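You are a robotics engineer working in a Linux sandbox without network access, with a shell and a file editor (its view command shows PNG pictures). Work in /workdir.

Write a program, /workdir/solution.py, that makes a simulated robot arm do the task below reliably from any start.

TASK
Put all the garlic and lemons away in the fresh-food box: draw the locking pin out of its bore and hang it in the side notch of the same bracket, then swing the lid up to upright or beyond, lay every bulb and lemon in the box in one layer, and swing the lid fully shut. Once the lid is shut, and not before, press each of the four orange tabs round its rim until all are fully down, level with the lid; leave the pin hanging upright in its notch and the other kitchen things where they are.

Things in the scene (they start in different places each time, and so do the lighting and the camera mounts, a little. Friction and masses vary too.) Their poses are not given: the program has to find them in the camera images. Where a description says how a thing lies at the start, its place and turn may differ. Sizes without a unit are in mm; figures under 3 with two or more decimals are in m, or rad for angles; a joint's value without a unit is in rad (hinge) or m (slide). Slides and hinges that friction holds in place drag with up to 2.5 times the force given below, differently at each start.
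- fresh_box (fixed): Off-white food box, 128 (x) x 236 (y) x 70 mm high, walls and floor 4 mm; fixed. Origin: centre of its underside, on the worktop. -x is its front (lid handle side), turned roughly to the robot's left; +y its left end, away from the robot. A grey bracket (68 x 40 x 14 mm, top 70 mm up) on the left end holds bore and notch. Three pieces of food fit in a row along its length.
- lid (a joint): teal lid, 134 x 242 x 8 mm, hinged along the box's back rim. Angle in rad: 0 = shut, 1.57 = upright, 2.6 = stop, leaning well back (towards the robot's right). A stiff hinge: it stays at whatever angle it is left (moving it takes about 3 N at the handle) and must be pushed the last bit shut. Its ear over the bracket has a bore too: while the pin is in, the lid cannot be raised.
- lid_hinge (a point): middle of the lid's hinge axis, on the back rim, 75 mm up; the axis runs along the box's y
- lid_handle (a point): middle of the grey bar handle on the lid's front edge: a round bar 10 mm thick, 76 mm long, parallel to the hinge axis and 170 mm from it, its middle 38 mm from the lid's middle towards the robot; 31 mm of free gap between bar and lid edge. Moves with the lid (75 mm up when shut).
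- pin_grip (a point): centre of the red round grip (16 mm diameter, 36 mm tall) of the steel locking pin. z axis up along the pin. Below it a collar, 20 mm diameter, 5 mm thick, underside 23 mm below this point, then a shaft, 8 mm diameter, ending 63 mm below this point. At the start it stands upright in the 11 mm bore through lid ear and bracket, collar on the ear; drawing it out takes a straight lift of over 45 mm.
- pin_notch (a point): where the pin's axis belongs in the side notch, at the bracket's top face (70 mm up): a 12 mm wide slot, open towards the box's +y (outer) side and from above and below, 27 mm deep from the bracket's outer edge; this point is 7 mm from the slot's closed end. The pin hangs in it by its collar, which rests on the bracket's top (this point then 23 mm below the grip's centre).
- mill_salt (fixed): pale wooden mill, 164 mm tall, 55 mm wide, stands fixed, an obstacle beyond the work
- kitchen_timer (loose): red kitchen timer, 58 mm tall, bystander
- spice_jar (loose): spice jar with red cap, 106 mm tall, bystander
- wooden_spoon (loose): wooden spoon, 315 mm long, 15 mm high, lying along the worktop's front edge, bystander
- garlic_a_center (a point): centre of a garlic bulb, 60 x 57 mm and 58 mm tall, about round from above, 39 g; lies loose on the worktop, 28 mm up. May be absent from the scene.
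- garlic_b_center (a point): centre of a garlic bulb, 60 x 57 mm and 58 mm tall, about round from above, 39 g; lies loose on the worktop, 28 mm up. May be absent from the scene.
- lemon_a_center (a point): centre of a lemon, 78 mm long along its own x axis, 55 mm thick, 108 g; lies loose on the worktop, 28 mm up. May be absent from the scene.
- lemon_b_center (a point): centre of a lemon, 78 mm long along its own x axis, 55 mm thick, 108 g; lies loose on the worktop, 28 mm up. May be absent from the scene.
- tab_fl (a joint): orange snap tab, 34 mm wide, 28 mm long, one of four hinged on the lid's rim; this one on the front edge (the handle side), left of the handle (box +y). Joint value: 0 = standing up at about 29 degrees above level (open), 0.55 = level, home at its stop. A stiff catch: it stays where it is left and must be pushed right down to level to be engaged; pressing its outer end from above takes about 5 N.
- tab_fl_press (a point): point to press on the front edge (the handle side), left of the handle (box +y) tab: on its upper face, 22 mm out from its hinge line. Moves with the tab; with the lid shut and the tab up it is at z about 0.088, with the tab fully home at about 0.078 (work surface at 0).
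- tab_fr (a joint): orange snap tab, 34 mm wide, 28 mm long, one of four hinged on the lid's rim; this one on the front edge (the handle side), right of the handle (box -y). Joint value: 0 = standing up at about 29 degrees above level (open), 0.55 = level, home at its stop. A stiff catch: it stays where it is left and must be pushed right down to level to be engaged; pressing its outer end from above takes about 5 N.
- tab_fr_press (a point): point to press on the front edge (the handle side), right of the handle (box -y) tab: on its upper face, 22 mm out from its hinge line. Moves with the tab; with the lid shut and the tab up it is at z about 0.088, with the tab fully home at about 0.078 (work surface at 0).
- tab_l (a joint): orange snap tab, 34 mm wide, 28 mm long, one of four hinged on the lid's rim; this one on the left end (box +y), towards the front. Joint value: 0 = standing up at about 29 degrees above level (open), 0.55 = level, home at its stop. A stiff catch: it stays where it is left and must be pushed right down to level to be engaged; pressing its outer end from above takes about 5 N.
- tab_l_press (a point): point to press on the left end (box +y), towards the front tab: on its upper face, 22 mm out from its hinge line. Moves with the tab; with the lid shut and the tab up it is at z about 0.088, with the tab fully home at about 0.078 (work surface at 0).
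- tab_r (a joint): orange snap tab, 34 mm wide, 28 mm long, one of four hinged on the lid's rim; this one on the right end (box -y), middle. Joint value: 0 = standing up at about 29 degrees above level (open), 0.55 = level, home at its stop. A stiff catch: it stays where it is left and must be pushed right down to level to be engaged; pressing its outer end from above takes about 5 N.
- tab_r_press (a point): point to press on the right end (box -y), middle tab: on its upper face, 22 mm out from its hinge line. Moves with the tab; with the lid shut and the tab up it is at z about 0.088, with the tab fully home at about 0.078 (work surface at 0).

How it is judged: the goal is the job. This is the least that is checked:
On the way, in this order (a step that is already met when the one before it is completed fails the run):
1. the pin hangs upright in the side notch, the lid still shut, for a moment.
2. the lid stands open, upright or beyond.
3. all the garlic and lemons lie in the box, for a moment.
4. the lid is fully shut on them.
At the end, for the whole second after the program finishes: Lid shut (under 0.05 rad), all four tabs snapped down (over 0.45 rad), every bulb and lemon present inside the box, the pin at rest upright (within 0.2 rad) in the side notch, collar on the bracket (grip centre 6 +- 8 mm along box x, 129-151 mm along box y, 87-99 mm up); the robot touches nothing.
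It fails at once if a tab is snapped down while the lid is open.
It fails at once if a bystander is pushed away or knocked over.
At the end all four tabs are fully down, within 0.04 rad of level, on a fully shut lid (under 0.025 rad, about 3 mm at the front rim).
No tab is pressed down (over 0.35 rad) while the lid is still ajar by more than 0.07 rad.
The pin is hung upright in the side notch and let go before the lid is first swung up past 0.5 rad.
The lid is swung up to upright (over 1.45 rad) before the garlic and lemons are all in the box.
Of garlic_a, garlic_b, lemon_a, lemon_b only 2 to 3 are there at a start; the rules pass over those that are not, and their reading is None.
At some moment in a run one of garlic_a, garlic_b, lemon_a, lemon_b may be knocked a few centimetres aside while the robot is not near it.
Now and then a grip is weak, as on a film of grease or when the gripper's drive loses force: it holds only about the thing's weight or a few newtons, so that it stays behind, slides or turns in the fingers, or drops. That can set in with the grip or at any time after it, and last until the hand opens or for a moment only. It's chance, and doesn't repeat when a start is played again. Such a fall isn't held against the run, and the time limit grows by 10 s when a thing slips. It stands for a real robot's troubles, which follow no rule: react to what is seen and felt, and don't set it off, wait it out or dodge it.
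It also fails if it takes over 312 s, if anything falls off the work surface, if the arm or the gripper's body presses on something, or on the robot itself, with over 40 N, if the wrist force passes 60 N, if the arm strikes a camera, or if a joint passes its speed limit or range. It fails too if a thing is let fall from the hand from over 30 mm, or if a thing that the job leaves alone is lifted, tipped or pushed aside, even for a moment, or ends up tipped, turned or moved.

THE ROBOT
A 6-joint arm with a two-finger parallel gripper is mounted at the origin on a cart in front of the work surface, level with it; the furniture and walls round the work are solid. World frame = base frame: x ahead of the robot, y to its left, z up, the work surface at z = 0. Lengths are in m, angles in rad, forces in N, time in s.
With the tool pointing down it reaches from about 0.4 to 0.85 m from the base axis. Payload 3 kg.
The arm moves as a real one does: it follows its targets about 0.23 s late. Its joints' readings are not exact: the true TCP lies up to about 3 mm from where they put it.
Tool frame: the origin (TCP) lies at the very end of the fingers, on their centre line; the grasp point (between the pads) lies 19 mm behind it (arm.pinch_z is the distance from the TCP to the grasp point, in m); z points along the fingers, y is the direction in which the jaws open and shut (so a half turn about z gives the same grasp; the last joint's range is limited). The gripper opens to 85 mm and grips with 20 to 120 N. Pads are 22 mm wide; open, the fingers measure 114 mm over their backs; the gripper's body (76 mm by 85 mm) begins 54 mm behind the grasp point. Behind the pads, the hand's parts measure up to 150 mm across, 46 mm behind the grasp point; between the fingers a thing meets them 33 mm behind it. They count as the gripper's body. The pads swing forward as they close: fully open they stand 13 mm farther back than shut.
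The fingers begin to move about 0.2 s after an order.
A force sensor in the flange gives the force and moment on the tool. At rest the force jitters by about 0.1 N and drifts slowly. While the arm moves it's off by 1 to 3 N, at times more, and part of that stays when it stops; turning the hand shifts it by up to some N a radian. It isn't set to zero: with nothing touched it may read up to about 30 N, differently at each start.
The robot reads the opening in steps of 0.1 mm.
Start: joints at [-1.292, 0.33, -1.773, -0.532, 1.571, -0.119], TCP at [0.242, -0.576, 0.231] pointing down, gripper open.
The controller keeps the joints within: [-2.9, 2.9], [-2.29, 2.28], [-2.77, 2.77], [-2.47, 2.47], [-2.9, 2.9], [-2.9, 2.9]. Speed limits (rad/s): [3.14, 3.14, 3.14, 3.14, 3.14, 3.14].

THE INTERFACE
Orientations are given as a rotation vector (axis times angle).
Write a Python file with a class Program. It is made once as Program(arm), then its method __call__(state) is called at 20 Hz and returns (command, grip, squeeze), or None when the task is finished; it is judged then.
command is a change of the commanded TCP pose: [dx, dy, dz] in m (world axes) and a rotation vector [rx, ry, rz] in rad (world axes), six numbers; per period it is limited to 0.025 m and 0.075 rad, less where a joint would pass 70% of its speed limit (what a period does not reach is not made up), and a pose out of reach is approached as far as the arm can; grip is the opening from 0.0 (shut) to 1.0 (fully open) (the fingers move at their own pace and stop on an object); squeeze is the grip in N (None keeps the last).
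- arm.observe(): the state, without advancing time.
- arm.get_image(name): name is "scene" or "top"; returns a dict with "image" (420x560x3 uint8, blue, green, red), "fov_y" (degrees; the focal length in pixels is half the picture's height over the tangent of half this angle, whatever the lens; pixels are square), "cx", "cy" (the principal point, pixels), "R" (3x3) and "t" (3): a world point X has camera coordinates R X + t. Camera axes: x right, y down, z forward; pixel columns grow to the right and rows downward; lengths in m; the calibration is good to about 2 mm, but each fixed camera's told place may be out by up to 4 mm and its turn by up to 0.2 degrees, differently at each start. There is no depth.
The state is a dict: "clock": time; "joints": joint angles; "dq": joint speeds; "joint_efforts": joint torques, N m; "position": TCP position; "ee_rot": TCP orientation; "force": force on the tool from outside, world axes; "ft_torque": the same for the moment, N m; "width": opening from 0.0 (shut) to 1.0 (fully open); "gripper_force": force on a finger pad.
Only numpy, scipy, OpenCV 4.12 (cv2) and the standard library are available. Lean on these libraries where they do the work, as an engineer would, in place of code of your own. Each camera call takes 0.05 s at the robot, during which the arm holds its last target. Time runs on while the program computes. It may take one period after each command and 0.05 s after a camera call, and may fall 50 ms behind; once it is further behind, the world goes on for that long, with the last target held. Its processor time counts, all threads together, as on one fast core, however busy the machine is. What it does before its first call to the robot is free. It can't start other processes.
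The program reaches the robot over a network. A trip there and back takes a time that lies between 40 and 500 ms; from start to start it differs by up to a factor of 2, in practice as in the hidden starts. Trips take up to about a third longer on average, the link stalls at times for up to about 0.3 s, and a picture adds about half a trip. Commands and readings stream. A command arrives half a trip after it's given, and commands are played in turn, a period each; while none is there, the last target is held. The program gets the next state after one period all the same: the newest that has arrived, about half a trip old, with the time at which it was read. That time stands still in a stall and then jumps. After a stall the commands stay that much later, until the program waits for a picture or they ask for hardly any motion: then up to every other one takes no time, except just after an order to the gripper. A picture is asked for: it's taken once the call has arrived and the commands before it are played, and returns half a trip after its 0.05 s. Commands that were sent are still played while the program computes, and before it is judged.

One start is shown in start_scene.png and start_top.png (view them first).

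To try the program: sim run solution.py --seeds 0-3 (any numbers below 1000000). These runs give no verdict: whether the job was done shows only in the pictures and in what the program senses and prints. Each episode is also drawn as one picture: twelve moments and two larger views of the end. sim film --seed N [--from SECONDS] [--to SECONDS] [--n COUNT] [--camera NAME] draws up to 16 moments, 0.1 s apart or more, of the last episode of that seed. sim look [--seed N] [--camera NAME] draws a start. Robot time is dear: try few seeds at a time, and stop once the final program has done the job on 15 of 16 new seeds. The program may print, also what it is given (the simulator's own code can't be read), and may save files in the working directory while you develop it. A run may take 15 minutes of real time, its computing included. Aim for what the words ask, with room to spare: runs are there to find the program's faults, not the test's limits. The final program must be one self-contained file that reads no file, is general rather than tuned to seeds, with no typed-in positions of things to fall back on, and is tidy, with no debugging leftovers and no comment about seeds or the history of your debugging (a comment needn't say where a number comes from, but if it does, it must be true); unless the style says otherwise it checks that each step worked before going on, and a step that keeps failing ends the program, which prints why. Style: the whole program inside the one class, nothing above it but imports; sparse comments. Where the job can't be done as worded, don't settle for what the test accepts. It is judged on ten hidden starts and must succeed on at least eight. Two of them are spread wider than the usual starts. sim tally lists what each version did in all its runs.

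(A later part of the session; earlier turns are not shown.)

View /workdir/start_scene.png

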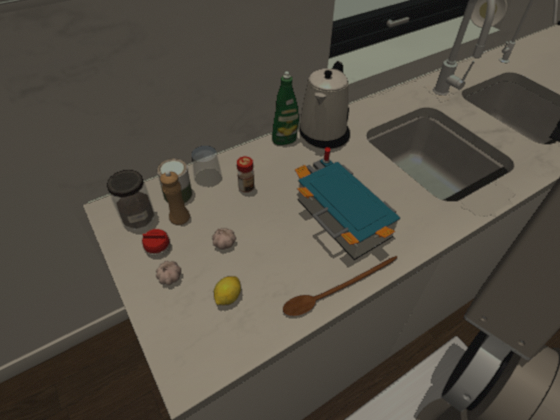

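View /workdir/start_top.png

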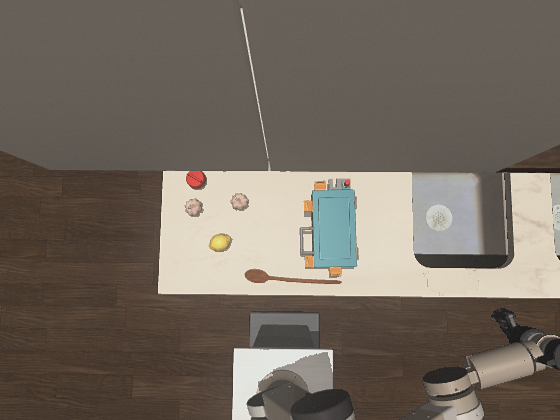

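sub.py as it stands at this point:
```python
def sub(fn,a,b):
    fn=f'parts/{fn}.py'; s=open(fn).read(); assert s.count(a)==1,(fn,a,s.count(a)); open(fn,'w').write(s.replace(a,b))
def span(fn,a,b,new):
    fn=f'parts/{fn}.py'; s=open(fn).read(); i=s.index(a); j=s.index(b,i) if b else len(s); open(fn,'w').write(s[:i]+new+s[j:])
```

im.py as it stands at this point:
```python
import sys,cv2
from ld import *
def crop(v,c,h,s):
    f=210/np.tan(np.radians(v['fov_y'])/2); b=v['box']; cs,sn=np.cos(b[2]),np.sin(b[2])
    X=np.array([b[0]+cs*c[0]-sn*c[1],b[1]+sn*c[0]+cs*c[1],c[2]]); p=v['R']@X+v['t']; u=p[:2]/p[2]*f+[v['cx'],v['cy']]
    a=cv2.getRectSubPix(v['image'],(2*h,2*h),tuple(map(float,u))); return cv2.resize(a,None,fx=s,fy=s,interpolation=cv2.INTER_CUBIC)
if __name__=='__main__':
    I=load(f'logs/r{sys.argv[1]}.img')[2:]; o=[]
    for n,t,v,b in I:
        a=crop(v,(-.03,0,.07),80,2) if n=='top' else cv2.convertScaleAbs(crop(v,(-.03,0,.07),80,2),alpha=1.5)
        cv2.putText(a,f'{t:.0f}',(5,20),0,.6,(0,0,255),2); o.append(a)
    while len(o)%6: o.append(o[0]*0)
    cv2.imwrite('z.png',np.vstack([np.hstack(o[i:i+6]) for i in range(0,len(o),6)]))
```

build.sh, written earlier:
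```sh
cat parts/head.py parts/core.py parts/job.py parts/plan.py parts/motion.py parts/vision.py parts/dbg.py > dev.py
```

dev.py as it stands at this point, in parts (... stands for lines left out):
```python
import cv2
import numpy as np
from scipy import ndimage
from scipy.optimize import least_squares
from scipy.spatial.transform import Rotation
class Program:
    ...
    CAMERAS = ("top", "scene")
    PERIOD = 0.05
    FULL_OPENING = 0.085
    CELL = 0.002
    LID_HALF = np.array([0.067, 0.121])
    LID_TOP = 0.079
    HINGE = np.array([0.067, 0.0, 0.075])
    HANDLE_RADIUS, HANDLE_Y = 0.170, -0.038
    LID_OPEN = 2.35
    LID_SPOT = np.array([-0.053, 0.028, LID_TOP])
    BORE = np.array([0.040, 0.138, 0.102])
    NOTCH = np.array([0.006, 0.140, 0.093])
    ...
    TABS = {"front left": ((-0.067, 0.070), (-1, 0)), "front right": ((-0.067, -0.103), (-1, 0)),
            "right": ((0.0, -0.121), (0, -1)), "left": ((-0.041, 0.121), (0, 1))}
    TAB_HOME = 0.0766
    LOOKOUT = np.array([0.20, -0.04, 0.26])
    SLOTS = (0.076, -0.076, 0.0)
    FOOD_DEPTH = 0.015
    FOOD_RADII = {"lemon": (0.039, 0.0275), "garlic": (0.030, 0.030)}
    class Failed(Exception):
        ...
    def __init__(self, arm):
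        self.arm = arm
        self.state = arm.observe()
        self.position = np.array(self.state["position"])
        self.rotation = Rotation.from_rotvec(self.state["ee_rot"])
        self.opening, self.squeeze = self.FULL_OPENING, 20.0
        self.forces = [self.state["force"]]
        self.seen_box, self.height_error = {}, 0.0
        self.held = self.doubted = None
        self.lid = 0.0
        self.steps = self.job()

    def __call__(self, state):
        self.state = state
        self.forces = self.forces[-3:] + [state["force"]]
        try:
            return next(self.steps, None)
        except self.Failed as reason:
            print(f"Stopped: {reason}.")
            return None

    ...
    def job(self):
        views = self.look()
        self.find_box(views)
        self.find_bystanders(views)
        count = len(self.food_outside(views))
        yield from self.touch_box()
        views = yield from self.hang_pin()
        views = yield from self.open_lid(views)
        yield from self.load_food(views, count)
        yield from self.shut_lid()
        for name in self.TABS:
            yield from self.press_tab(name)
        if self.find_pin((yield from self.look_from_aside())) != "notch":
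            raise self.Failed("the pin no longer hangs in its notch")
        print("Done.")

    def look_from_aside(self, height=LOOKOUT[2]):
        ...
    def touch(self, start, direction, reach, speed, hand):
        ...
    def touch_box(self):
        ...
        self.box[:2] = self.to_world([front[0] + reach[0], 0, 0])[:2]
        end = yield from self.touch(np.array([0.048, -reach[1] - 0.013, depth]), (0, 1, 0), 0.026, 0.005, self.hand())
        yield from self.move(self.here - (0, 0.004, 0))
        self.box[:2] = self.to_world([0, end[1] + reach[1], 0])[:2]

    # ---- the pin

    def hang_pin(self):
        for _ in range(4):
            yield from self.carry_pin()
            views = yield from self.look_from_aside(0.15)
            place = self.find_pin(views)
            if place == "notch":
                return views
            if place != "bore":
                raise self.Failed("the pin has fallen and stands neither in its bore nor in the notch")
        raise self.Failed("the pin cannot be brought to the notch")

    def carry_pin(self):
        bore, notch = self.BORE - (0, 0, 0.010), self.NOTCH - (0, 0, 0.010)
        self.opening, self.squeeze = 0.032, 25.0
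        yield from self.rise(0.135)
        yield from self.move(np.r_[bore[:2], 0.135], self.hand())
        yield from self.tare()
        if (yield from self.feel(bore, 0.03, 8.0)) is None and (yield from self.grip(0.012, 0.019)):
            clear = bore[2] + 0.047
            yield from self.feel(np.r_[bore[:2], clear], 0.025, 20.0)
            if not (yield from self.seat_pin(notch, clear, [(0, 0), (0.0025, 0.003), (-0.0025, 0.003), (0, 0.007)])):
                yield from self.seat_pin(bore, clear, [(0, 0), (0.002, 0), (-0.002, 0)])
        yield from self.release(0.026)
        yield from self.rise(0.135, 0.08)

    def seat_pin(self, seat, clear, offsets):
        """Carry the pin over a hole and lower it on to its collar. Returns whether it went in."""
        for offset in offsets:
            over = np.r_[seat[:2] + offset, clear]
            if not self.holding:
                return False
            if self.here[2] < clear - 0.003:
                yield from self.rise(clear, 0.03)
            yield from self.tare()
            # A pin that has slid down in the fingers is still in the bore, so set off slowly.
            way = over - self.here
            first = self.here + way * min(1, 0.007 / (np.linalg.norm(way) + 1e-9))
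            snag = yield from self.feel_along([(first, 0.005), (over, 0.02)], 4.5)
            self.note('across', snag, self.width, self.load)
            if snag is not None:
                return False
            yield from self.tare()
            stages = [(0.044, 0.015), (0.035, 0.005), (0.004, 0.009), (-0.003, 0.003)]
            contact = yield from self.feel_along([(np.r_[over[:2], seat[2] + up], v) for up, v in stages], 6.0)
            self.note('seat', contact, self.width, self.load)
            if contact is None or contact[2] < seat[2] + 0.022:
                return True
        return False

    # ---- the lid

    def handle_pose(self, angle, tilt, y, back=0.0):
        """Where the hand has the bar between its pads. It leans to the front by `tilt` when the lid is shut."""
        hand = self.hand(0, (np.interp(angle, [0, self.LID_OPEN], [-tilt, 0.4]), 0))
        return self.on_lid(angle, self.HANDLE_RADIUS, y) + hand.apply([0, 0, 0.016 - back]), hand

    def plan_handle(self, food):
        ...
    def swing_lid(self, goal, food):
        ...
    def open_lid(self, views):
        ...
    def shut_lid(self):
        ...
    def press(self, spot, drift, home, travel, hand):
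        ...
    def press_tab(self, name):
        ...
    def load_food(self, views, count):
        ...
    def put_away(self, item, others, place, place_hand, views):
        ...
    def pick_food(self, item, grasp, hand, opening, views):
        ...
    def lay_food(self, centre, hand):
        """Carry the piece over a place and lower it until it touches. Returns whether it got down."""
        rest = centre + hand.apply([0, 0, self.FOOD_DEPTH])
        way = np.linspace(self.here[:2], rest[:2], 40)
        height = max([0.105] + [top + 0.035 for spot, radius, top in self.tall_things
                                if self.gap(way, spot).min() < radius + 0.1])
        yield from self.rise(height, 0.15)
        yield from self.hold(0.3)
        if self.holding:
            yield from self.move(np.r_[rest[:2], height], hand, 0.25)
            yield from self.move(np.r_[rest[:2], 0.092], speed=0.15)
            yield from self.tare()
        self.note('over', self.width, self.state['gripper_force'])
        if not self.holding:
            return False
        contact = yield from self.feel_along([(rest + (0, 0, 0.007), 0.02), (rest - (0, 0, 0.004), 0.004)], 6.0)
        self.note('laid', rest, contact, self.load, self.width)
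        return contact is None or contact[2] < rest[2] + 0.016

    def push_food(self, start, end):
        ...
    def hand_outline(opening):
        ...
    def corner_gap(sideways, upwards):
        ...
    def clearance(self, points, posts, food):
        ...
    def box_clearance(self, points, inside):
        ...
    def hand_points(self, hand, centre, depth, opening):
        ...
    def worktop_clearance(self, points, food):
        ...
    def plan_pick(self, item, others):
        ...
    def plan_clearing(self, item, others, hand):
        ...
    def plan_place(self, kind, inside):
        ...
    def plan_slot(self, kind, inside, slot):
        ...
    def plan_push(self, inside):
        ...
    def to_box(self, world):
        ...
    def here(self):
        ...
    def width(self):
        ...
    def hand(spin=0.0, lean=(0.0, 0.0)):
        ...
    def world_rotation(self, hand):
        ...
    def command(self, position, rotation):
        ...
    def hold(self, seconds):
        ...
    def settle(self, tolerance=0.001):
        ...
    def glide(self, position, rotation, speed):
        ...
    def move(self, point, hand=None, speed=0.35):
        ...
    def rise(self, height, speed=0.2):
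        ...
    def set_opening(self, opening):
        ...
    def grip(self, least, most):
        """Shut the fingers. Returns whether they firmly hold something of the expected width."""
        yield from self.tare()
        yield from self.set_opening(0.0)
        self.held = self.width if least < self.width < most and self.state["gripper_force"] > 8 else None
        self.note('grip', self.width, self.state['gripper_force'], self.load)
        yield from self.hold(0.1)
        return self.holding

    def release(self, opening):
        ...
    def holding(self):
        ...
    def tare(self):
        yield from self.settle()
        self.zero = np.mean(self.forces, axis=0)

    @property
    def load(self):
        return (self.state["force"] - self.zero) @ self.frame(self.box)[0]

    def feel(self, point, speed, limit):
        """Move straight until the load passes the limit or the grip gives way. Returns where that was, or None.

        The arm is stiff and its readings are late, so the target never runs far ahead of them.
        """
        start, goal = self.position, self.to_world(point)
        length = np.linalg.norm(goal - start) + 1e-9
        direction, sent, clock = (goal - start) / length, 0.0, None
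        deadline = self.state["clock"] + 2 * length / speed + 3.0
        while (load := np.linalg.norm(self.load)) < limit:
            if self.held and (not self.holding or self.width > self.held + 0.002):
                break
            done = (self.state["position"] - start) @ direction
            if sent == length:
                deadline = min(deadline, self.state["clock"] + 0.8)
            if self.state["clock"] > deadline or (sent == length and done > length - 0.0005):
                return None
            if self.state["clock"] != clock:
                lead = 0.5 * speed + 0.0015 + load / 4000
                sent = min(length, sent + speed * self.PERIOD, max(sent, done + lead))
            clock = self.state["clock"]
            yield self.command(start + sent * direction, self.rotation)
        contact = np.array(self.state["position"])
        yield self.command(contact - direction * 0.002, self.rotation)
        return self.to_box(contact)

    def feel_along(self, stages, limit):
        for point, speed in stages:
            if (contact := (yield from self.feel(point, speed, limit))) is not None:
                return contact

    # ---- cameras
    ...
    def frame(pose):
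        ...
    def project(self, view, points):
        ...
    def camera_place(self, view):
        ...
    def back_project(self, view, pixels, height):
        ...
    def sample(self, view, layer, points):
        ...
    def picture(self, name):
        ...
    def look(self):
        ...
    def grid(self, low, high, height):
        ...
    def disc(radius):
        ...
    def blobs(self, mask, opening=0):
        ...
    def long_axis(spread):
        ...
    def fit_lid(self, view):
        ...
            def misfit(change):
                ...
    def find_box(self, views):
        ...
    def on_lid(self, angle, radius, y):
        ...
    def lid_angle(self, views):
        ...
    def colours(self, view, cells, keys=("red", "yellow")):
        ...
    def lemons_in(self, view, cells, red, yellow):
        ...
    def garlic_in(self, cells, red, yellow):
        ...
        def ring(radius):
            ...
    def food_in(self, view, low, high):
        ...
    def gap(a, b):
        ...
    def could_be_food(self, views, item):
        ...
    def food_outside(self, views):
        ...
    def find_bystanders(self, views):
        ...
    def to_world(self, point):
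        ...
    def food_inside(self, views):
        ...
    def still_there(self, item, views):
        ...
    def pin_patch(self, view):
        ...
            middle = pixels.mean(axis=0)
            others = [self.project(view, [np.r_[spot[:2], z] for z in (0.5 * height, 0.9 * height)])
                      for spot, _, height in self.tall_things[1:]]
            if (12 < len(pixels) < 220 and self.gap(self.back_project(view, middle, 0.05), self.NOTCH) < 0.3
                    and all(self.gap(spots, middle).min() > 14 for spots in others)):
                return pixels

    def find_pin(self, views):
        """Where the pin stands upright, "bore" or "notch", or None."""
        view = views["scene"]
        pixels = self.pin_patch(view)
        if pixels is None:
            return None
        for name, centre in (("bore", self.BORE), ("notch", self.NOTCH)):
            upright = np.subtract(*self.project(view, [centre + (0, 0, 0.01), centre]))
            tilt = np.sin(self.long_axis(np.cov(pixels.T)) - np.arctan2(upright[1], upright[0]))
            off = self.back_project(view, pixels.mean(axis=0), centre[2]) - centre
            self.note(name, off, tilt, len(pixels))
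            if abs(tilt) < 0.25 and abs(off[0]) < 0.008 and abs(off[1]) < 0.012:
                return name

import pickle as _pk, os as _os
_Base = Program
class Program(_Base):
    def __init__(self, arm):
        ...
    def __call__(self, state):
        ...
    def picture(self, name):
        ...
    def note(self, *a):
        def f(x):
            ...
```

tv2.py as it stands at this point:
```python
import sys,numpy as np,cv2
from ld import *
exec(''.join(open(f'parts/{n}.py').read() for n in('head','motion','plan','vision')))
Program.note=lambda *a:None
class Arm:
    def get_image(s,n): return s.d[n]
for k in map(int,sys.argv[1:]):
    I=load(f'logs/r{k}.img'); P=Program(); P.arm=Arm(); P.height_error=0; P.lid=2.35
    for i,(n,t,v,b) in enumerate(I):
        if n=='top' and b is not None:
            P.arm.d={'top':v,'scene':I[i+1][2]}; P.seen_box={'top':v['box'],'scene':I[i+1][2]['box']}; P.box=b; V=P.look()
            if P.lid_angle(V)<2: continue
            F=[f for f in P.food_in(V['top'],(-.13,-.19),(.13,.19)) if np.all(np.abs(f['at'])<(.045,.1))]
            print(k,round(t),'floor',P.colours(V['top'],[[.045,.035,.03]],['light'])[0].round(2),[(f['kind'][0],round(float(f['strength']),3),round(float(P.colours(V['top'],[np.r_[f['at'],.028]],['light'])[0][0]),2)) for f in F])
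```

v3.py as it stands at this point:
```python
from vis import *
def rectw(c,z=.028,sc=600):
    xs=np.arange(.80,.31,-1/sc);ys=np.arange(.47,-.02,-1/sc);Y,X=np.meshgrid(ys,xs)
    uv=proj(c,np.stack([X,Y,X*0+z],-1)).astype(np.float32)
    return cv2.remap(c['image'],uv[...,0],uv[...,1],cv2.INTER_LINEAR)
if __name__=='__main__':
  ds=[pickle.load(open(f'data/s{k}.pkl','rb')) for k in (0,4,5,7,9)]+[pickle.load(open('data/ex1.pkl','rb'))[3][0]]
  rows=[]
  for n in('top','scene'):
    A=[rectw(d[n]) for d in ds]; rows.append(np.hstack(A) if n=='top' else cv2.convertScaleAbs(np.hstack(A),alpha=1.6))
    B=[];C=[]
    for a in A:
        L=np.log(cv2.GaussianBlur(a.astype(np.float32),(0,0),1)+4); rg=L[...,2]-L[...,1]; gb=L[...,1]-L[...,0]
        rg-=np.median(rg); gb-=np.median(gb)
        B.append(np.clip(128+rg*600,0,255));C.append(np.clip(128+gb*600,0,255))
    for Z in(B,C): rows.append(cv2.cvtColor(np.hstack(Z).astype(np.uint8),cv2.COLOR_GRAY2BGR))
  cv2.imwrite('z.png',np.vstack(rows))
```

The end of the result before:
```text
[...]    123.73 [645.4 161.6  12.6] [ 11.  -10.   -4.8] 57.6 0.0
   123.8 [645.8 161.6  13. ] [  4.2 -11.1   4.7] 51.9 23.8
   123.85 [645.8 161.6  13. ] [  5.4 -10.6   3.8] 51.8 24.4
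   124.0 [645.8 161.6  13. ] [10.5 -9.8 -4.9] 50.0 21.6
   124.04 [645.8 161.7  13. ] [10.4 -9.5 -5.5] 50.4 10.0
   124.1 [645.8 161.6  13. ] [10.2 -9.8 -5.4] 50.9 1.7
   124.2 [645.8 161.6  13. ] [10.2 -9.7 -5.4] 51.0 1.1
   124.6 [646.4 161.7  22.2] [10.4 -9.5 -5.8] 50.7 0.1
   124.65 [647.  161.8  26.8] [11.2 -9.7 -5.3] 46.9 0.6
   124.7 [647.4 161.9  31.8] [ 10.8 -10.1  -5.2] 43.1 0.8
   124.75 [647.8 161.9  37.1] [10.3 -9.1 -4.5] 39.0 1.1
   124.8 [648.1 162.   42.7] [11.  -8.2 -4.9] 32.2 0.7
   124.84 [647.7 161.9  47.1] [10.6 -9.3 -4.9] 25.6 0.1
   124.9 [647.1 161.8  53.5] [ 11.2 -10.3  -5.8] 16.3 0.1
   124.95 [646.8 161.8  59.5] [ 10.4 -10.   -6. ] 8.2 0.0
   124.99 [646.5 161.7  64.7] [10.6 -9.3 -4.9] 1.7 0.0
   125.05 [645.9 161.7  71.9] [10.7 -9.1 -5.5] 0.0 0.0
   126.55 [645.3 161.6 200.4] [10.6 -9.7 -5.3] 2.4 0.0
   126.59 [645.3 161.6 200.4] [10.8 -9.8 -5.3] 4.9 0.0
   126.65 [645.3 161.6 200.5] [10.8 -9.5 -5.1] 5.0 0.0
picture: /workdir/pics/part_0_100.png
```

```bash
cd /workdir; python3 - <<'E'
from sub import *
sub('motion','def feel(self, point, speed, limit):','def feel(self, point, speed, limit, spread=np.inf):')
sub('motion','self.held + 0.002','self.held + spread')
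sub('motion','def feel_along(self, stages, limit):','def feel_along(self, stages, limit, spread=np.inf):')
sub('motion','self.feel(point, speed, limit))','self.feel(point, speed, limit, spread))')
sub('motion','''load passes the limit or the grip gives way. Returns where that was, or None.

''','''load passes the limit, or what is held is lost or pries the fingers apart.

        Returns where that was, or None.
''')
span('job','            clear = bore[2]','    # ---- the lid','''            clear = bore[2] + 0.047
            yield from self.feel(np.r_[bore[:2], clear], 0.025, 20.0)
            yield from self.tare()
            # A pin that has slid down in the fingers is still in the bore, so set off slowly.
            snag = yield from self.feel(self.here - (0.008, 0, 0), 0.006, 4.5, spread=0.002)
            self.note('setoff', snag, self.width, self.load)
            if snag is not None or not (yield from self.seat_pin(notch, clear)):
                yield from self.seat_pin(bore, clear)
        yield from self.release(0.026)
        yield from self.rise(0.135, 0.08)

    def seat_pin(self, seat, clear):
        """Carry the pin over a hole and lower it on to its collar. Returns whether it went in."""
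        for offset in ((0, 0), (-0.003, 0.002), (0.003, 0.002), (-0.006, 0.004), (0, 0.008)):
            over = np.r_[seat[:2] + offset, clear]
            if self.holding and self.here[2] < clear - 0.003:
                yield from self.rise(clear, 0.03)
                yield from self.tare()
            snag = yield from self.feel(over, 0.015, 7.0)
            self.note('across', snag, self.width, self.load)
            if not self.holding or (snag is not None and self.gap(snag, over) > 0.005):
                return False
            yield from self.tare()
            stages = [(0.044, 0.015), (0.035, 0.005), (0.004, 0.009), (-0.003, 0.003)]
            contact = yield from self.feel_along([(np.r_[self.here[:2], seat[2] + up], speed) for up, speed in stages],
                                                 6.0, spread=0.0035)
            self.note('seat', contact, self.width, self.load)
            if contact is None or contact[2] < seat[2] + 0.028:
                return True
        return False

''')
sub('job','radius + 0.1]','radius + 0.08]')
E
sh build.sh; cat > inj1.txt <<'E'

_B2 = Program
class Program(_B2):
    case = None
    def command(self, p, r):
        c, g, s = super().command(p, r)
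        if self.case and self.held and self.opening == 0:
            x, o, dur = self.case
            if self.t0 is None and self.here[2] > .135 and self.to_box(self.state['position'])[0] < x: self.t0 = self.state['clock']
            if self.t0 is not None and self.state['clock'] < self.t0 + dur: g = o / .085
        return c, g, s
    def job(self):
        v = self.look(); self.find_box(v); self.find_bystanders(v)
        yield from self.touch_box()
        for case in CASES:
            self.case, self.t0 = case, None
            print('CASE', case)
            yield from self.hang_pin()
            self.case = None
            self.opening = .03
            n, b = self.NOTCH - (0, 0, .01), self.BORE - (0, 0, .01)
            yield from self.move(np.r_[n[:2], .135]); yield from self.move(n, speed=.05); yield from self.grip(.012, .019)
            yield from self.rise(b[2] + .047, .05); yield from self.tare(); yield from self.seat_pin(b, b[2] + .047); yield from self.release(.026); yield from self.rise(.135)
E
(cat dev.py inj1.txt; echo "CASES=[(.037,.0160,99),(.026,.0160,99),(.02,.0163,.3),(.034,.0166,99)]") > inj.py; sim run inj.py --seeds 200
```

```text
seed 200: ran (67.97 s, 0.15 s of it while the program computed)
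  peaks (forces smoothed over 0.04 s; joint_speed as a share of its limit): {'wrist_N': 31.26, 'joint_speed': 0.34}
  printed:
    log 17
    CASE (0.037, 0.016, 99)
    28.3 grip 15.0m 24.74 (0.84 -0.77 3.63)
    32.5 setoff None 16.0m (-58.9m 53.9m 0.68)
    34.6 across None 16.0m (3.11 129.6m 3.87)
    35.4 seat (6.1m 141.1m 138.9m) 16.0m (-3.37 168.3m 10.92)
    35.5 across (6.2m 141.4m 138.7m) 16.0m (-4.01 -0.57 11.64)
    41.7 seat (8.1m 141.2m 136.9m) 16.0m (-0.92 -12.8m 10.64)
    41.8 across (8.2m 141.5m 136.6m) 16.0m (-393.4m 200.0m 12.80)
    44.7 seat (7.9m 142.7m 133.2m) 16.0m (-1.42 0.40 5.97)
    51.3 across None 16.0m (363.0m -0.70 -289.3m)
    62.4 seat None 16.0m (166.8m -1.16 1.09)
    66.3 bore (-84.8m 11.9m -0.0m) 0.81 17
    66.3 notch (-45.1m 17.7m -0.0m) 0.83 17
    Stopped: the pin has fallen and stands neither in its bore nor in the notch.
seed 200 drawn, picture: /workdir/pics/film_69_200.png
1 run
```

```bash
cd /workdir; sim film --seed 200 --from 31.5 --to 50 --n 16; python3 - <<'E'
from im import *
I=load('logs/r17.img'); cv2.imwrite('z.png',np.hstack([crop(v,(0,.13,.07),50,6) for n,t,v,b in I[-2:]]))
L=load('logs/r17.log')
for st,p,g,b,h in L[::4]:
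    if 30.5<st['clock']<46: 
        c,s=np.cos(b[2]),np.sin(b[2]); R=np.array([[c,-s,0],[s,c,0],[0,0,1]]); print(round(st['clock'],1),(((st['position']-[b[0],b[1],h])@R)*1000).round(1),(st['force']@R).round(1),round(st['width']*85,1),round(st['gripper_force'],1))
E
```

View /workdir/z.png

```text
picture: /workdir/pics/part_1_200.png
30.6 [ 40.2 137.9 137.5] [-15.6   7.2  14.1] 15.0 24.4
30.8 [ 40.2 137.8 138.6] [-16.5   6.6  13.9] 15.0 24.4
31.0 [ 40.2 137.8 138.8] [-16.    6.8  13.4] 15.0 24.4
31.2 [ 40.2 137.8 138.9] [-16.4   7.1  14. ] 15.0 24.4
31.4 [ 39.7 138.  139.3] [-16.5   7.1  13.8] 15.0 24.4
31.6 [ 38.  138.7 139.8] [-15.5   7.2  14.2] 15.0 24.4
31.9 [ 37.1 139.1 140.3] [-16.2   7.1  14.4] 15.0 24.4
32.0 [ 35.6 138.4 139.6] [-15.2   6.6  14.6] 15.0 24.4
32.2 [ 34.1 137.6 138.6] [-15.3   6.4  15.5] 15.9 0.0
32.5 [ 33.  137.8 138.8] [-15.6   6.4  15.2] 16.0 0.4
32.6 [ 32.1 137.8 138.8] [-16.    6.3  14.4] 16.0 0.3
32.8 [ 31.4 137.9 138.8] [-15.3   6.5  14.5] 16.0 0.2
33.0 [ 29.  138.1 138.9] [-15.9   6.7  15.1] 16.0 0.3
33.2 [ 26.  138.4 138.9] [-15.3   7.   14.4] 16.0 0.2
33.5 [ 23.  138.6 138.9] [-15.6   6.6  15. ] 16.0 0.1
33.6 [ 20.  138.9 139. ] [-15.4   7.5  15. ] 16.0 1.0
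33.8 [ 17.3 139.1 139.1] [-14.    7.   16.7] 16.0 3.1
34.0 [ 14.2 139.4 139.1] [-14.3   7.2  17.6] 16.0 5.7
34.2 [ 11.3 139.6 139.1] [-14.3   7.4  18.2] 16.0 7.3
34.4 [  8.3 139.8 139. ] [-13.3   7.2  17.6] 16.0 8.6
34.6 [  6.4 139.9 139. ] [-13.3   6.9  17.7] 16.0 10.0
34.9 [  6.1 139.9 139. ] [-12.8   7.4  17.8] 16.0 10.4
35.0 [  6. 140. 139.] [-13.3   7.3  17.6] 16.0 10.4
35.2 [  6.  140.3 139.3] [-13.8   6.9  15.8] 16.0 8.3
35.4 [  6.2 141.4 138.7] [-16.4   7.4  28.7] 16.0 8.1
35.6 [  6.3 142.1 137.8] [-16.9   7.3  29.3] 16.0 9.2
35.9 [  5.7 140.6 136.2] [-17.4   7.5  34.4] 16.0 12.8
36.0 [  5.6 140.5 136.1] [-17.1   7.9  34.1] 16.0 13.4
36.2 [  5.5 140.4 136.3] [-16.1   8.   29.8] 16.0 13.0
36.4 [  5.5 140.4 136.3] [-16.2   8.1  29.5] 16.0 13.0
36.6 [  5.5 140.4 136.3] [-16.2   7.7  29.4] 16.0 13.0
36.8 [  5.5 140.4 136.3] [-16.4   8.1  29.6] 16.0 13.0
37.0 [  5.5 140.4 136.3] [-16.1   8.   29.5] 16.0 13.0
37.2 [  5.5 140.4 136.3] [-16.2   8.   29.7] 16.0 13.0
37.5 [  5.5 140.4 136.3] [-16.3   7.9  29.8] 16.0 13.0
37.6 [  5.5 140.4 136.3] [-16.3   8.1  29.7] 16.0 13.0
37.9 [  5.4 140.1 136.6] [-15.3   7.9  22.6] 16.0 12.5
38.0 [  5.4 139.9 137.2] [-15.1   8.   15.3] 16.0 10.5
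38.2 [  5.7 140.9 139.6] [-15.9   7.   14.7] 16.0 9.2
38.4 [  8.3 141.4 142.2] [-15.8   6.2  14.1] 16.0 9.2
38.6 [  9.6 141.4 142.7] [-16.3   6.4  14.3] 16.0 9.2
38.9 [  9.9 141.4 142.9] [-16.1   6.7  14.7] 16.0 9.2
39.0 [  9.9 141.4 142.9] [-16.3   6.7  14.8] 16.0 9.2
39.2 [ 10.2 141.3 143. ] [-16.3   6.9  14.2] 16.0 9.2
39.5 [ 10.2 141.3 143. ] [-16.4   6.7  14.3] 16.0 9.2
39.6 [ 10.2 141.3 143. ] [-16.3   6.5  14.5] 16.0 9.2
39.9 [ 10.2 141.3 143. ] [-16.5   6.7  14.5] 16.0 9.2
40.0 [ 10.2 141.3 143. ] [-16.4   6.6  14.4] 16.0 9.2
40.2 [ 10.5 142.1 143.7] [-16.1   6.6  15.2] 16.0 9.2
40.5 [ 10.2 141.2 142.6] [-15.8   6.4  14.8] 16.0 9.2
40.6 [ 10.  140.9 141.9] [-15.3   6.7  14.7] 16.0 9.2
40.8 [  9.4 140.8 140.5] [-16.3   7.2  14.8] 16.0 9.2
41.0 [  8.1 140.5 139.6] [-15.4   7.3  14.4] 16.0 9.2
41.2 [  7.9 140.6 139.6] [-15.4   7.3  14.2] 16.0 9.2
41.5 [  8.  141.  138.8] [-15.7   7.4  14.8] 16.0 9.2
41.6 [  8.1 141.2 136.9] [-16.9   7.7  21.9] 16.0 9.6
41.9 [  8.5 142.3 136.1] [-15.7   7.7  32.1] 16.0 10.2
42.0 [  8.5 142.4 136.1] [-15.9   7.6  31.6] 16.0 10.1
42.2 [  8.4 142.  135.6] [-15.3   7.4  35.4] 16.0 11.2
42.4 [  7.7 141.9 135.4] [-15.2   7.5  32.9] 16.0 12.5
42.6 [  7.6 141.9 135.4] [-15.    7.3  33.4] 16.0 12.7
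42.8 [  7.6 141.9 135.4] [-14.6   7.3  33.1] 16.0 12.7
43.0 [  7.6 141.9 135.4] [-14.9   7.5  33. ] 16.0 12.7
43.2 [  7.6 141.9 135.3] [-14.8   7.3  33. ] 16.0 12.7
43.5 [  7.6 141.9 135.4] [-14.9   7.6  33.1] 16.0 12.7
43.6 [  7.6 141.9 135.4] [-14.9   7.5  33. ] 16.0 12.7
43.9 [  7.6 141.9 135.3] [-14.9   7.7  32.9] 16.0 12.7
44.0 [  7.6 141.9 135.3] [-15.1   7.2  33.2] 16.0 12.7
44.2 [  7.5 141.6 135. ] [-16.6   7.2  36.8] 16.0 13.7
44.5 [  7.7 142.1 135. ] [-15.7   7.4  35.3] 16.0 13.3
44.6 [  7.9 142.7 133.2] [-16.3   8.2  42.7] 16.0 16.5
44.9 [  8.1 143.2 132.6] [-16.5   8.5  44.8] 16.0 17.0
45.0 [  7.9 142.7 132.2] [-16.1   8.9  45.8] 16.0 18.6
45.2 [  7.6 141.7 132.6] [-13.9   8.2  33.5] 16.0 18.3
45.5 [  7.6 141.4 132.8] [-14.1   8.2  31.7] 16.0 18.1
45.6 [  7.6 141.4 132.8] [-14.1   7.7  31.2] 16.0 18.1
45.9 [  7.5 141.4 132.8] [-14.2   7.7  31.2] 16.0 18.1
```

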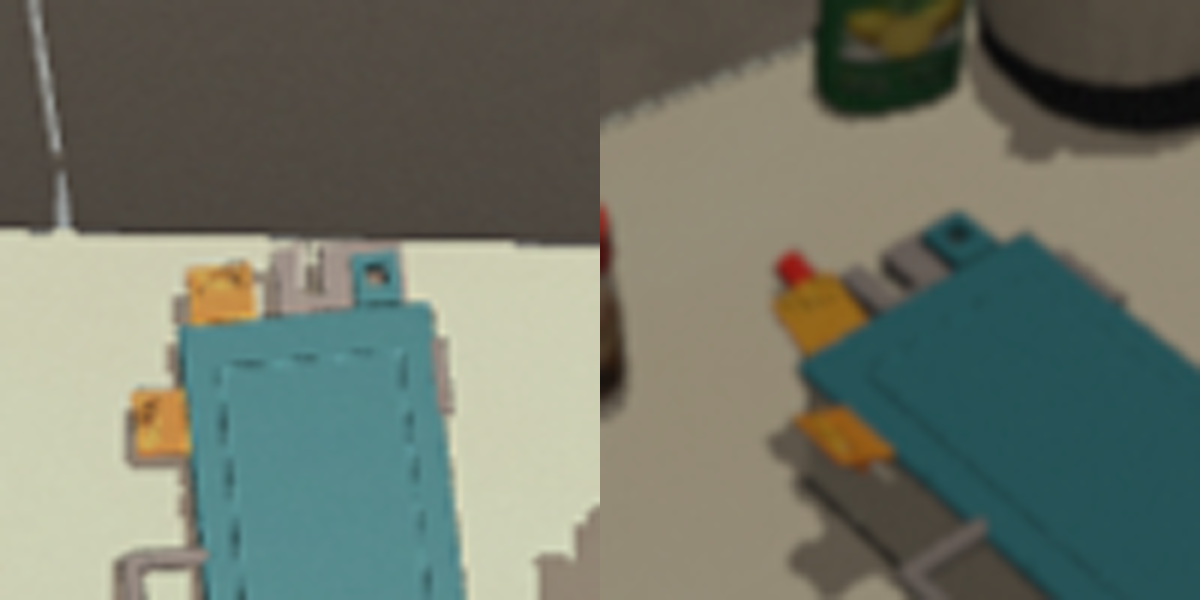

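```bash
cd /workdir; python3 - <<'E'
from sub import *
sub('core','''        self.forces = self.forces[-3:] + [state["force"]]
''','''        self.forces = self.forces[-3:] + [state["force"]]
        if self.held and self.slipped_at is None and state["gripper_force"] < 15:
            self.slipped_at = self.to_box(state["position"])
''')
sub('core','self.held = self.doubted = None','self.held = self.slipped_at = self.doubted = None')
sub('motion','''self.state["gripper_force"] > 8 else None''','''self.state["gripper_force"] > 15 else None
        self.slipped_at = None''')
sub('job','views = yield from self.hang_pin()','views = yield from self.hang_pin(views)')
span('job','    def hang_pin','    # ---- the lid','''    def hang_pin(self, views):
        for _ in range(4):
            yield from self.carry_pin(self.pin_foot(views["scene"], self.BORE))
            views = yield from self.look_from_aside(0.15)
            place = self.find_pin(views)
            if place == "notch":
                return views
            if place != "bore":
                raise self.Failed("the pin has fallen and stands neither in its bore nor in the notch")
        raise self.Failed("the pin cannot be brought to the notch")

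    def carry_pin(self, foot):
        """Draw the pin and hang it in the notch; if it slips on the way out, put it back in its bore."""
        low = np.array([0, 0, -0.010])
        bore, notch = self.BORE + low, self.NOTCH + low
        above = bore + (0, 0, 0.048)

        def shift_in_hand():
            shift = self.pin_foot(self.picture("scene"), self.to_box(self.state["position"]) - low) - foot
            self.note('shift', shift, self.slipped_at, self.width)
            return np.abs(shift)

        self.opening, self.squeeze = 0.032, 25.0
        yield from self.rise(0.135)
        yield from self.move(np.r_[bore[:2], 0.135], self.hand())
        yield from self.tare()
        if (yield from self.feel(bore, 0.03, 8.0)) is None and (yield from self.grip(0.012, 0.019)):
            yield from self.feel(above, 0.03, 20.0)
            yield from self.tare()
            free = self.holding and self.slipped_at is None and not shift_in_hand()[1] > 0.005
            if free:
                snag = yield from self.feel(above - (0.018, 0, 0), 0.025, 6.0)
                free = snag is None and (self.slipped_at is None or self.slipped_at[0] < bore[0] - 0.010)
            if free:
                snag = yield from self.feel(notch + (0, 0, 0.05), 0.02, 6.0)
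                yield from self.tare()
                free = not shift_in_hand()[0] > 0.007
            if not (free and (yield from self.seat_pin(notch, -1))) and self.holding:
                yield from self.rise(above[2], 0.03)
                yield from self.move(above, speed=0.03)
                yield from self.seat_pin(bore, 1)
        yield from self.release(0.026)
        yield from self.rise(0.135, 0.08)

    def seat_pin(self, seat, way):
        """Lower the pin into a hole, on to its collar. A tip that lags behind is sought further along `way`."""
        for along, outwards in ((0, 0), (0.003, 0.001), (-0.003, 0.002), (0.006, 0.002), (0, 0.007)):
            spot = seat + (way * along, outwards, 0)
            if not self.holding:
                return False
            yield from self.move(np.r_[spot[:2], self.here[2]], speed=0.02)
            yield from self.tare()
            stages = [(0.035, 0.006), (0.004, 0.010), (-0.003, 0.003)]
            contact = yield from self.feel_along([(spot + (0, 0, up), speed) for up, speed in stages], 6.0, 0.0035)
            self.note('seat', contact, self.width, self.load)
            if contact is None or contact[2] < seat[2] + 0.028:
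                return True
            yield from self.rise(contact[2] + 0.006, 0.03)
        return False

''')
sub('vision','    def find_pin','''    def pin_foot(self, view, centre):
        """How far to the side and above `centre` the lower end of the pin's grip shows; NaN if it is hidden."""
        sight = centre - self.camera_place(view)
        across = np.array([sight[1], -sight[0], 0]) / np.hypot(*sight[:2])
        ups, sides = np.arange(-0.055, 0.0, 0.0005), np.arange(-0.025, 0.025, 0.0005)
        points = centre + ups[:, None, None] * (0, 0, 1) + sides[:, None] * across
        red = self.sample(view, view["red"], points)
        blobs = self.blobs((red > 0.3) & (self.sample(view, view["yellow"], points) < 0.3 * red), 3)
        if not blobs:
            return np.full(2, np.nan)
        rows, columns = blobs[0]
        return np.array([sides[columns[rows < rows.min() + 16]].mean(), ups[rows.min()]])

    def find_pin''')
E
sh build.sh; sed -i 's/yield from self.hang_pin()/yield from self.hang_pin(v)/; s/yield from self.tare(); yield from self.seat_pin(b, b\[2\] + .047)/yield from self.move(b+(0,0,.047),speed=.05); yield from self.seat_pin(b, 1)/; s/self.here\[2\] > .135 and self.to_box(self.state\[.position.\])\[0\] < x/self.here[2] > z and self.to_box(self.state["position"])[0] < x/; s/x, o, dur = self.case/x, z, o, dur = self.case/' inj1.txt
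(cat dev.py inj1.txt; echo "CASES=[(0,1,0,0),(.05,.12,.0163,.1),(.037,.135,.0160,5),(.026,.13,.0160,9),(.02,.13,.0163,.3)]") > inj.py; sim run inj.py --seeds 200
```

```text
seed 200: ran (239.3 s, 0.14 s of it while the program computed)
  peaks (forces smoothed over 0.04 s; joint_speed as a share of its limit): {'wrist_N': 22.29, 'joint_speed': 0.34}
  printed:
    log 18
    CASE (0, 1, 0, 0)
    28.2 grip 15.0m 24.74 (0.94 -0.80 3.45)
    30.7 shift (2.4m -0.5m) None 15.0m
    33.4 shift (2.2m -1.0m) None 15.0m
    42.0 seat (5.9m 140.1m 82.9m) 15.0m (-1.91 -3.61 7.51)
    45.8 bore (-38.7m -4.0m -0.0m) -12.8m 59
    45.8 notch (1.6m 1.6m -0.0m) 12.5m 59
    50.1 grip 15.1m 21.83 (-0.93 -301.9m 4.03)
    61.0 seat (40.0m 138.1m 91.9m) 15.1m (-1.45 -4.39 8.59)
    CASE (0.05, 0.12, 0.0163, 0.1)
    65.7 grip 15.0m 24.68 (-1.17 99.3m 1.25)
    71.0 bore (0.0m 0.5m -0.0m) 29.1m 54
    75.8 grip 15.0m 24.57 (-0.51 -62.4m 1.31)
    78.2 shift (2.6m 0.0m) None 15.0m
    80.9 shift (2.4m -0.5m) None 15.0m
    89.3 seat (6.2m 140.1m 82.8m) 15.0m (-2.76 -4.19 8.56)
    93.2 bore (-38.7m -3.2m -0.0m) -16.1m 59
    93.2 notch (1.5m 2.4m -0.0m) 9.2m 59
    97.3 grip 15.1m 21.81 (-1.05 -397.7m 1.89)
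    108.4 seat (39.8m 138.1m 92.0m) 15.1m (-2.22 -3.38 8.08)
    CASE (0.037, 0.135, 0.016, 5)
    113.0 grip 15.0m 24.44 (-1.11 -0.66 3.16)
    115.4 shift (2.0m 0.5m) None 15.0m
    122.0 shift (4.6m -14.0m) (24.5m 137.9m 140.0m) 15.1m
    127.4 seat (6.0m 140.9m 138.3m) 14.9m (-1.79 0.53 8.88)
    134.7 seat (3.5m 141.3m 138.3m) 14.9m (-0.73 0.81 8.62)
    138.1 seat (9.5m 142.5m 138.4m) 14.7m (-1.00 -152.8m 9.10)
    146.7 seat (0.5m 142.4m 99.3m) 14.7m (-1.19 -1.11 10.23)
    150.2 bore (-40.5m -1.5m -0.0m) -25.0m 57
    150.2 notch (-0.2m 4.1m -0.0m) 0.3m 57
    154.3 grip 15.1m 20.87 (-0.60 -194.9m -152.7m)
    159.3 seat (40.3m 138.4m 131.4m) 15.1m (-59.5m -1.22 8.62)
    162.0 seat (43.4m 139.6m 131.9m) 15.1m (-1.34 -0.97 9.04)
    165.2 seat (37.4m 140.6m 132.0m) 15.1m (-346.6m -1.49 8.35)
    168.4 seat (46.5m 140.4m 132.0m) 15.1m (-1.42 -1.32 9.65)
    171.7 seat (40.3m 145.5m 132.0m) 15.1m (-1.65 -0.51 9.05)
    CASE (0.026, 0.13, 0.016, 9)
    176.5 grip 18.0m 24.29 (-287.3m 192.6m 2.34)
    178.8 shift (nan nan) None 18.0m
    181.7 shift (nan nan) None 18.0m
    190.7 seat None 18.0m (142.6m 0.57 283.6m)
    194.6 bore (-38.8m 4.4m -0.0m) -16.6m 54
    194.6 notch (1.5m 10.1m -0.0m) 8.7m 54
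    199.0 grip 15.1m 22.19 (1.05 -0.57 2.97)
    203.9 seat (40.3m 138.5m 132.0m) 15.1m (-0.90 -0.74 8.17)
    211.6 seat (43.1m 139.4m 131.9m) 15.1m (-2.70 -1.37 9.23)
    215.5 seat (36.9m 140.6m 131.9m) 15.1m (-1.35 -1.65 8.98)
    218.9 seat (46.2m 140.5m 131.9m) 15.1m (-0.74 -1.11 8.79)
    223.7 seat (39.9m 145.7m 123.0m) 15.1m (-1.65 -2.93 13.27)
    CASE (0.02, 0.13, 0.0163, 0.3)
    228.7 grip 12.9m 20.50 (-140.2m -33.5m 1.94)
    231.0 shift (nan nan) None 12.8m
    234.8 shift (nan nan) (14.6m 139.4m 139.1m) 0.0m
    Stopped: the pin has fallen and stands neither in its bore nor in the notch.
seed 200 drawn, picture: /workdir/pics/film_70_200.png
1 run
```

```bash
cd /workdir; python3 - <<'E'
from sub import *
sub('job','((0, 0), (0.003, 0.001), (-0.003, 0.002), (0.006, 0.002), (0, 0.007))','((0, 0), (0.003, 0), (0.006, 0.001), (-0.003, 0.001), (0, 0.006))')
span('job','    def hang_pin','    def carry_pin','''    def hang_pin(self, views):
        bias = self.pin_offset(views, self.BORE)
        if bias is None:
            raise self.Failed("the pin is not seen in its bore")
        for _ in range(5):
            offset = self.pin_offset(views, self.NOTCH)
            if offset is None and self.pin_offset(views, self.BORE) is None:
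                raise self.Failed("the pin has fallen and stands neither in its bore nor in the notch")
            if offset is None:
                yield from self.carry_pin(self.pin_foot(views["scene"], self.BORE))
            elif offset[1] - bias[1] > 0.007:
                yield from self.pull_pin_in(offset[1] - bias[1])
            else:
                return views
            views = yield from self.look_from_aside(0.15)
        raise self.Failed("the pin cannot be brought to the notch")

    def grip_pin(self, point):
        self.opening, self.squeeze = 0.032, 25.0
        yield from self.rise(0.135)
        yield from self.move(np.r_[point[:2], 0.135], self.hand())
        yield from self.tare()
        return (yield from self.feel(point, 0.03, 8.0)) is None and (yield from self.grip(0.0135, 0.017))

    def release_pin(self):
        yield from self.release(0.026)
        yield from self.rise(0.135, 0.08)

    def pull_pin_in(self, excess):
        """Bring a pin that hangs near the notch's mouth further in."""
        if (yield from self.grip_pin(self.NOTCH + (0, excess, -0.008))):
            yield from self.rise(self.here[2] + 0.004, 0.02)
            yield from self.tare()
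            yield from self.feel_along([(self.NOTCH - (0, 0, 0.004), 0.006), (self.NOTCH - (0, 0, 0.011), 0.003)], 6.0)
        yield from self.release_pin()

''')
sub('job','''        self.opening, self.squeeze = 0.032, 25.0
        yield from self.rise(0.135)
        yield from self.move(np.r_[bore[:2], 0.135], self.hand())
        yield from self.tare()
        if (yield from self.feel(bore, 0.03, 8.0)) is None and (yield from self.grip(0.012, 0.019)):
''','''        if (yield from self.grip_pin(bore)):
''')
sub('job','''                yield from self.seat_pin(bore, 1)
        yield from self.release(0.026)
        yield from self.rise(0.135, 0.08)
''','''                yield from self.seat_pin(bore, 1)
        yield from self.release_pin()
''')
sub('job','snag = yield from self.feel(notch','yield from self.feel(notch')
sub('job','not shift_in_hand()[0] > 0.007','not shift_in_hand()[0] > 0.009')
sub('job','''self.find_pin((yield from self.look_from_aside())) != "notch":''','''self.pin_offset((yield from self.look_from_aside()), self.NOTCH) is None:''')
span('vision','    def find_pin',None,'''    def pin_offset(self, views, centre):
        """How far from `centre` the pin's grip is, or None unless it stands upright near there."""
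        view = views["scene"]
        pixels = self.pin_patch(view)
        if pixels is None:
            return None
        upright = np.subtract(*self.project(view, [centre + (0, 0, 0.01), centre]))
        tilt = np.sin(self.long_axis(np.cov(pixels.T)) - np.arctan2(upright[1], upright[0]))
        offset = self.back_project(view, pixels.mean(axis=0), centre[2]) - centre
        self.note('pin', centre, offset, tilt, len(pixels))
        return offset if abs(tilt) < 0.25 and abs(offset[0]) < 0.011 and abs(offset[1]) < 0.017 else None
''')
E
sh build.sh; cat > inj2.txt <<'E'

_B2 = Program
class Program(_B2):
    n = 0; first = True
    NOTCH = np.array([0.006, 0.140, 0.093])
    def seat_pin(self, seat, way):
        return super().seat_pin(seat + (0, .009 * (way < 0), 0), way)
    def plan_pick(self, item, others):
        if self.first:
            self.first = False
            return self.hand((item['angle'] + np.pi / 2) % np.pi - np.pi / 2), .085, .01
        return super().plan_pick(item, others)
    def plan_place(self, kind, inside):
        if not inside: return self.plan_slot(kind, inside, .03)
        return super().plan_place(kind, inside)
    def shut_lid(self):
        raise self.Failed('test over'); yield
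E
cat dev.py inj2.txt > inj.py; sim run inj.py --seeds 103; cat > tv3.py <<'E'
import pickle,numpy as np
exec(''.join(open(f'parts/{n}.py').read() for n in('head','motion','plan','vision')))
Program.note=lambda *a:None
class Arm:
    def __init__(s,d): s.d=d
    def get_image(s,n): return s.d[n]
P=Program();o=[]
for k in range(48):
    P.arm=Arm(pickle.load(open(f'data/s{k}.pkl','rb'))); P.seen_box={}; P.height_error=0; v=P.look(); P.find_box(v); P.find_bystanders(v)
    o.append(np.r_[P.pin_offset(v,P.BORE)[:2],P.pin_foot(v['scene'],P.BORE),len(P.pin_patch(v['scene']))/1000]*1000); assert P.pin_offset(v,P.NOTCH) is None
print(np.min(o,0),np.max(o,0))
E
python3 tv3.py
```

```text
seed 103: ran (178.14 s, 1.97 s of it while the program computed)
  peaks (forces smoothed over 0.04 s; joint_speed as a share of its limit): {'wrist_N': 20.92, 'joint_speed': 0.47}
  printed:
    log 19
    24.9 pin (40.0m 138.0m 102.0m) (5.8m 3.9m -0.0m) 64.0m 71
    24.9 pin (6.0m 140.0m 93.0m) (47.5m 9.7m -0.0m) 86.8m 71
    24.9 pin (40.0m 138.0m 102.0m) (5.8m 3.9m -0.0m) 64.0m 71
    30.2 grip 15.0m 24.65 (-1.24 -0.45 3.10)
    32.5 shift (3.8m 0.0m) None 15.0m
    35.5 shift (0.1m -6.5m) None 14.8m
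    43.3 seat (6.2m 149.2m 88.0m) 14.8m (-1.51 -1.19 8.30)
    47.0 pin (6.0m 140.0m 93.0m) (2.0m 10.1m -0.0m) -43.4m 57
    60.3 swing 0.87 -38.0m 2.35 11.12 (-1.05 0.52 2.00) 13.6m
    63.5 lid 2.34
    63.5 out [[lemon (-164.6m 103.1m)] [lemon (-0.49 -40.1m)] [garlic (-0.40 76.8m)]] in []
    63.5 plan lemon 21.0m (-0.0m 30.0m 32.0m) None
    63.5 pick 10.0m 85.0m (0.0m 0.0m -1.00)
    67.4 hover [[lemon (0.2m 0.6m) False]]
    72.5 grip 74.5m 25.23 (-2.11 -7.10 12.18)
    75.9 over 74.2m 29.73
    82.0 laid (-201.5m 87.8m 13.0m) (-201.3m 88.0m 13.7m) (13.0m -5.07 9.42) 74.2m
    87.0 out [[lemon (-200.2m 88.7m)] [lemon (-0.49 -40.1m)] [garlic (-0.40 76.8m)]] in []
    87.0 plan lemon 21.0m (-0.0m 30.0m 32.0m) None
    87.0 pick 41.5m 85.0m (0.0m 0.0m -1.00)
    90.9 hover [[lemon (-0.3m 0.3m) True]]
    95.6 grip 52.8m 24.76 (-0.46 -4.18 7.72)
    99.3 over 52.7m 26.47
    105.1 laid (-0.0m 30.0m 17.0m) (-0.0m 30.3m 17.4m) (-2.27 -3.59 8.19) 52.7m
    110.3 out [[lemon (-0.49 -40.1m)] [garlic (-0.40 76.9m)]] in [[lemon (0.5m 30.5m) 5.0m 0.59]]
    110.3 plan lemon 7.3m (-0.0m -68.0m 32.0m) None
    110.3 pick 20.8m 85.0m (0.0m 0.0m -1.00)
    115.5 hover [[lemon (0.1m 0.2m) True]]
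    120.2 grip 52.7m 24.35 (2.79 -5.25 9.58)
    125.5 over 52.6m 26.45
    130.4 laid (-0.0m -71.6m 17.4m) (0.1m -71.4m 21.8m) (-3.62 -3.73 11.10) 52.6m
    134.8 out [[garlic (-0.40 76.8m)]] in [[lemon (0.5m 30.5m) 4.6m 0.59] [lemon (2.2m -73.0m) 0.64 0.59]]
    134.8 plan garlic -2.6m (-3.0m -22.0m 32.0m) [(0.5m 77.0m 28.0m) (0.5m 27.0m 28.0m)]
    150.1 out [[garlic (-0.40 76.8m)]] in [[lemon (1.7m -10.3m) -3.0m 0.59] [lemon (2.3m -73.0m) 0.64 0.59]]
    150.1 plan garlic 8.2m (-3.0m 64.0m 32.0m) None
    150.1 pick 18.8m 85.0m (0.0m 0.0m -1.00)
    155.1 hover [[garlic (-2.2m -1.5m) True]]
    159.9 grip 50.8m 24.68 (-58.4m -2.97 6.87)
    166.4 over 50.7m 25.81
    171.9 laid (-3.0m 67.6m 17.4m) (-2.8m 67.9m 20.0m) (1.35 -0.59 6.65) 50.7m
    176.3 out [] in [[lemon (1.8m -10.3m) -9.8m 0.59] [lemon (2.2m -73.0m) 0.64 0.59] [garlic (0.6m 72.8m) 0.0m 71.3m]]
    Stopped: test over.
seed 103 drawn, picture: /workdir/pics/film_71_103.png
1 run
Traceback (most recent call last):
  File "/workdir/tv3.py", line 10, in <module>
    o.append(np.r_[P.pin_offset(v,P.BORE)[:2],P.pin_foot(v['scene'],P.BORE),len(P.pin_patch(v['scene']))/1000]*1000); assert P.pin_offset(v,P.NOTCH) is None
                   ~~~~~~~~~~~~~~~~~~~~~~^^^^
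TypeError: 'NoneType' object is not subscriptable
```

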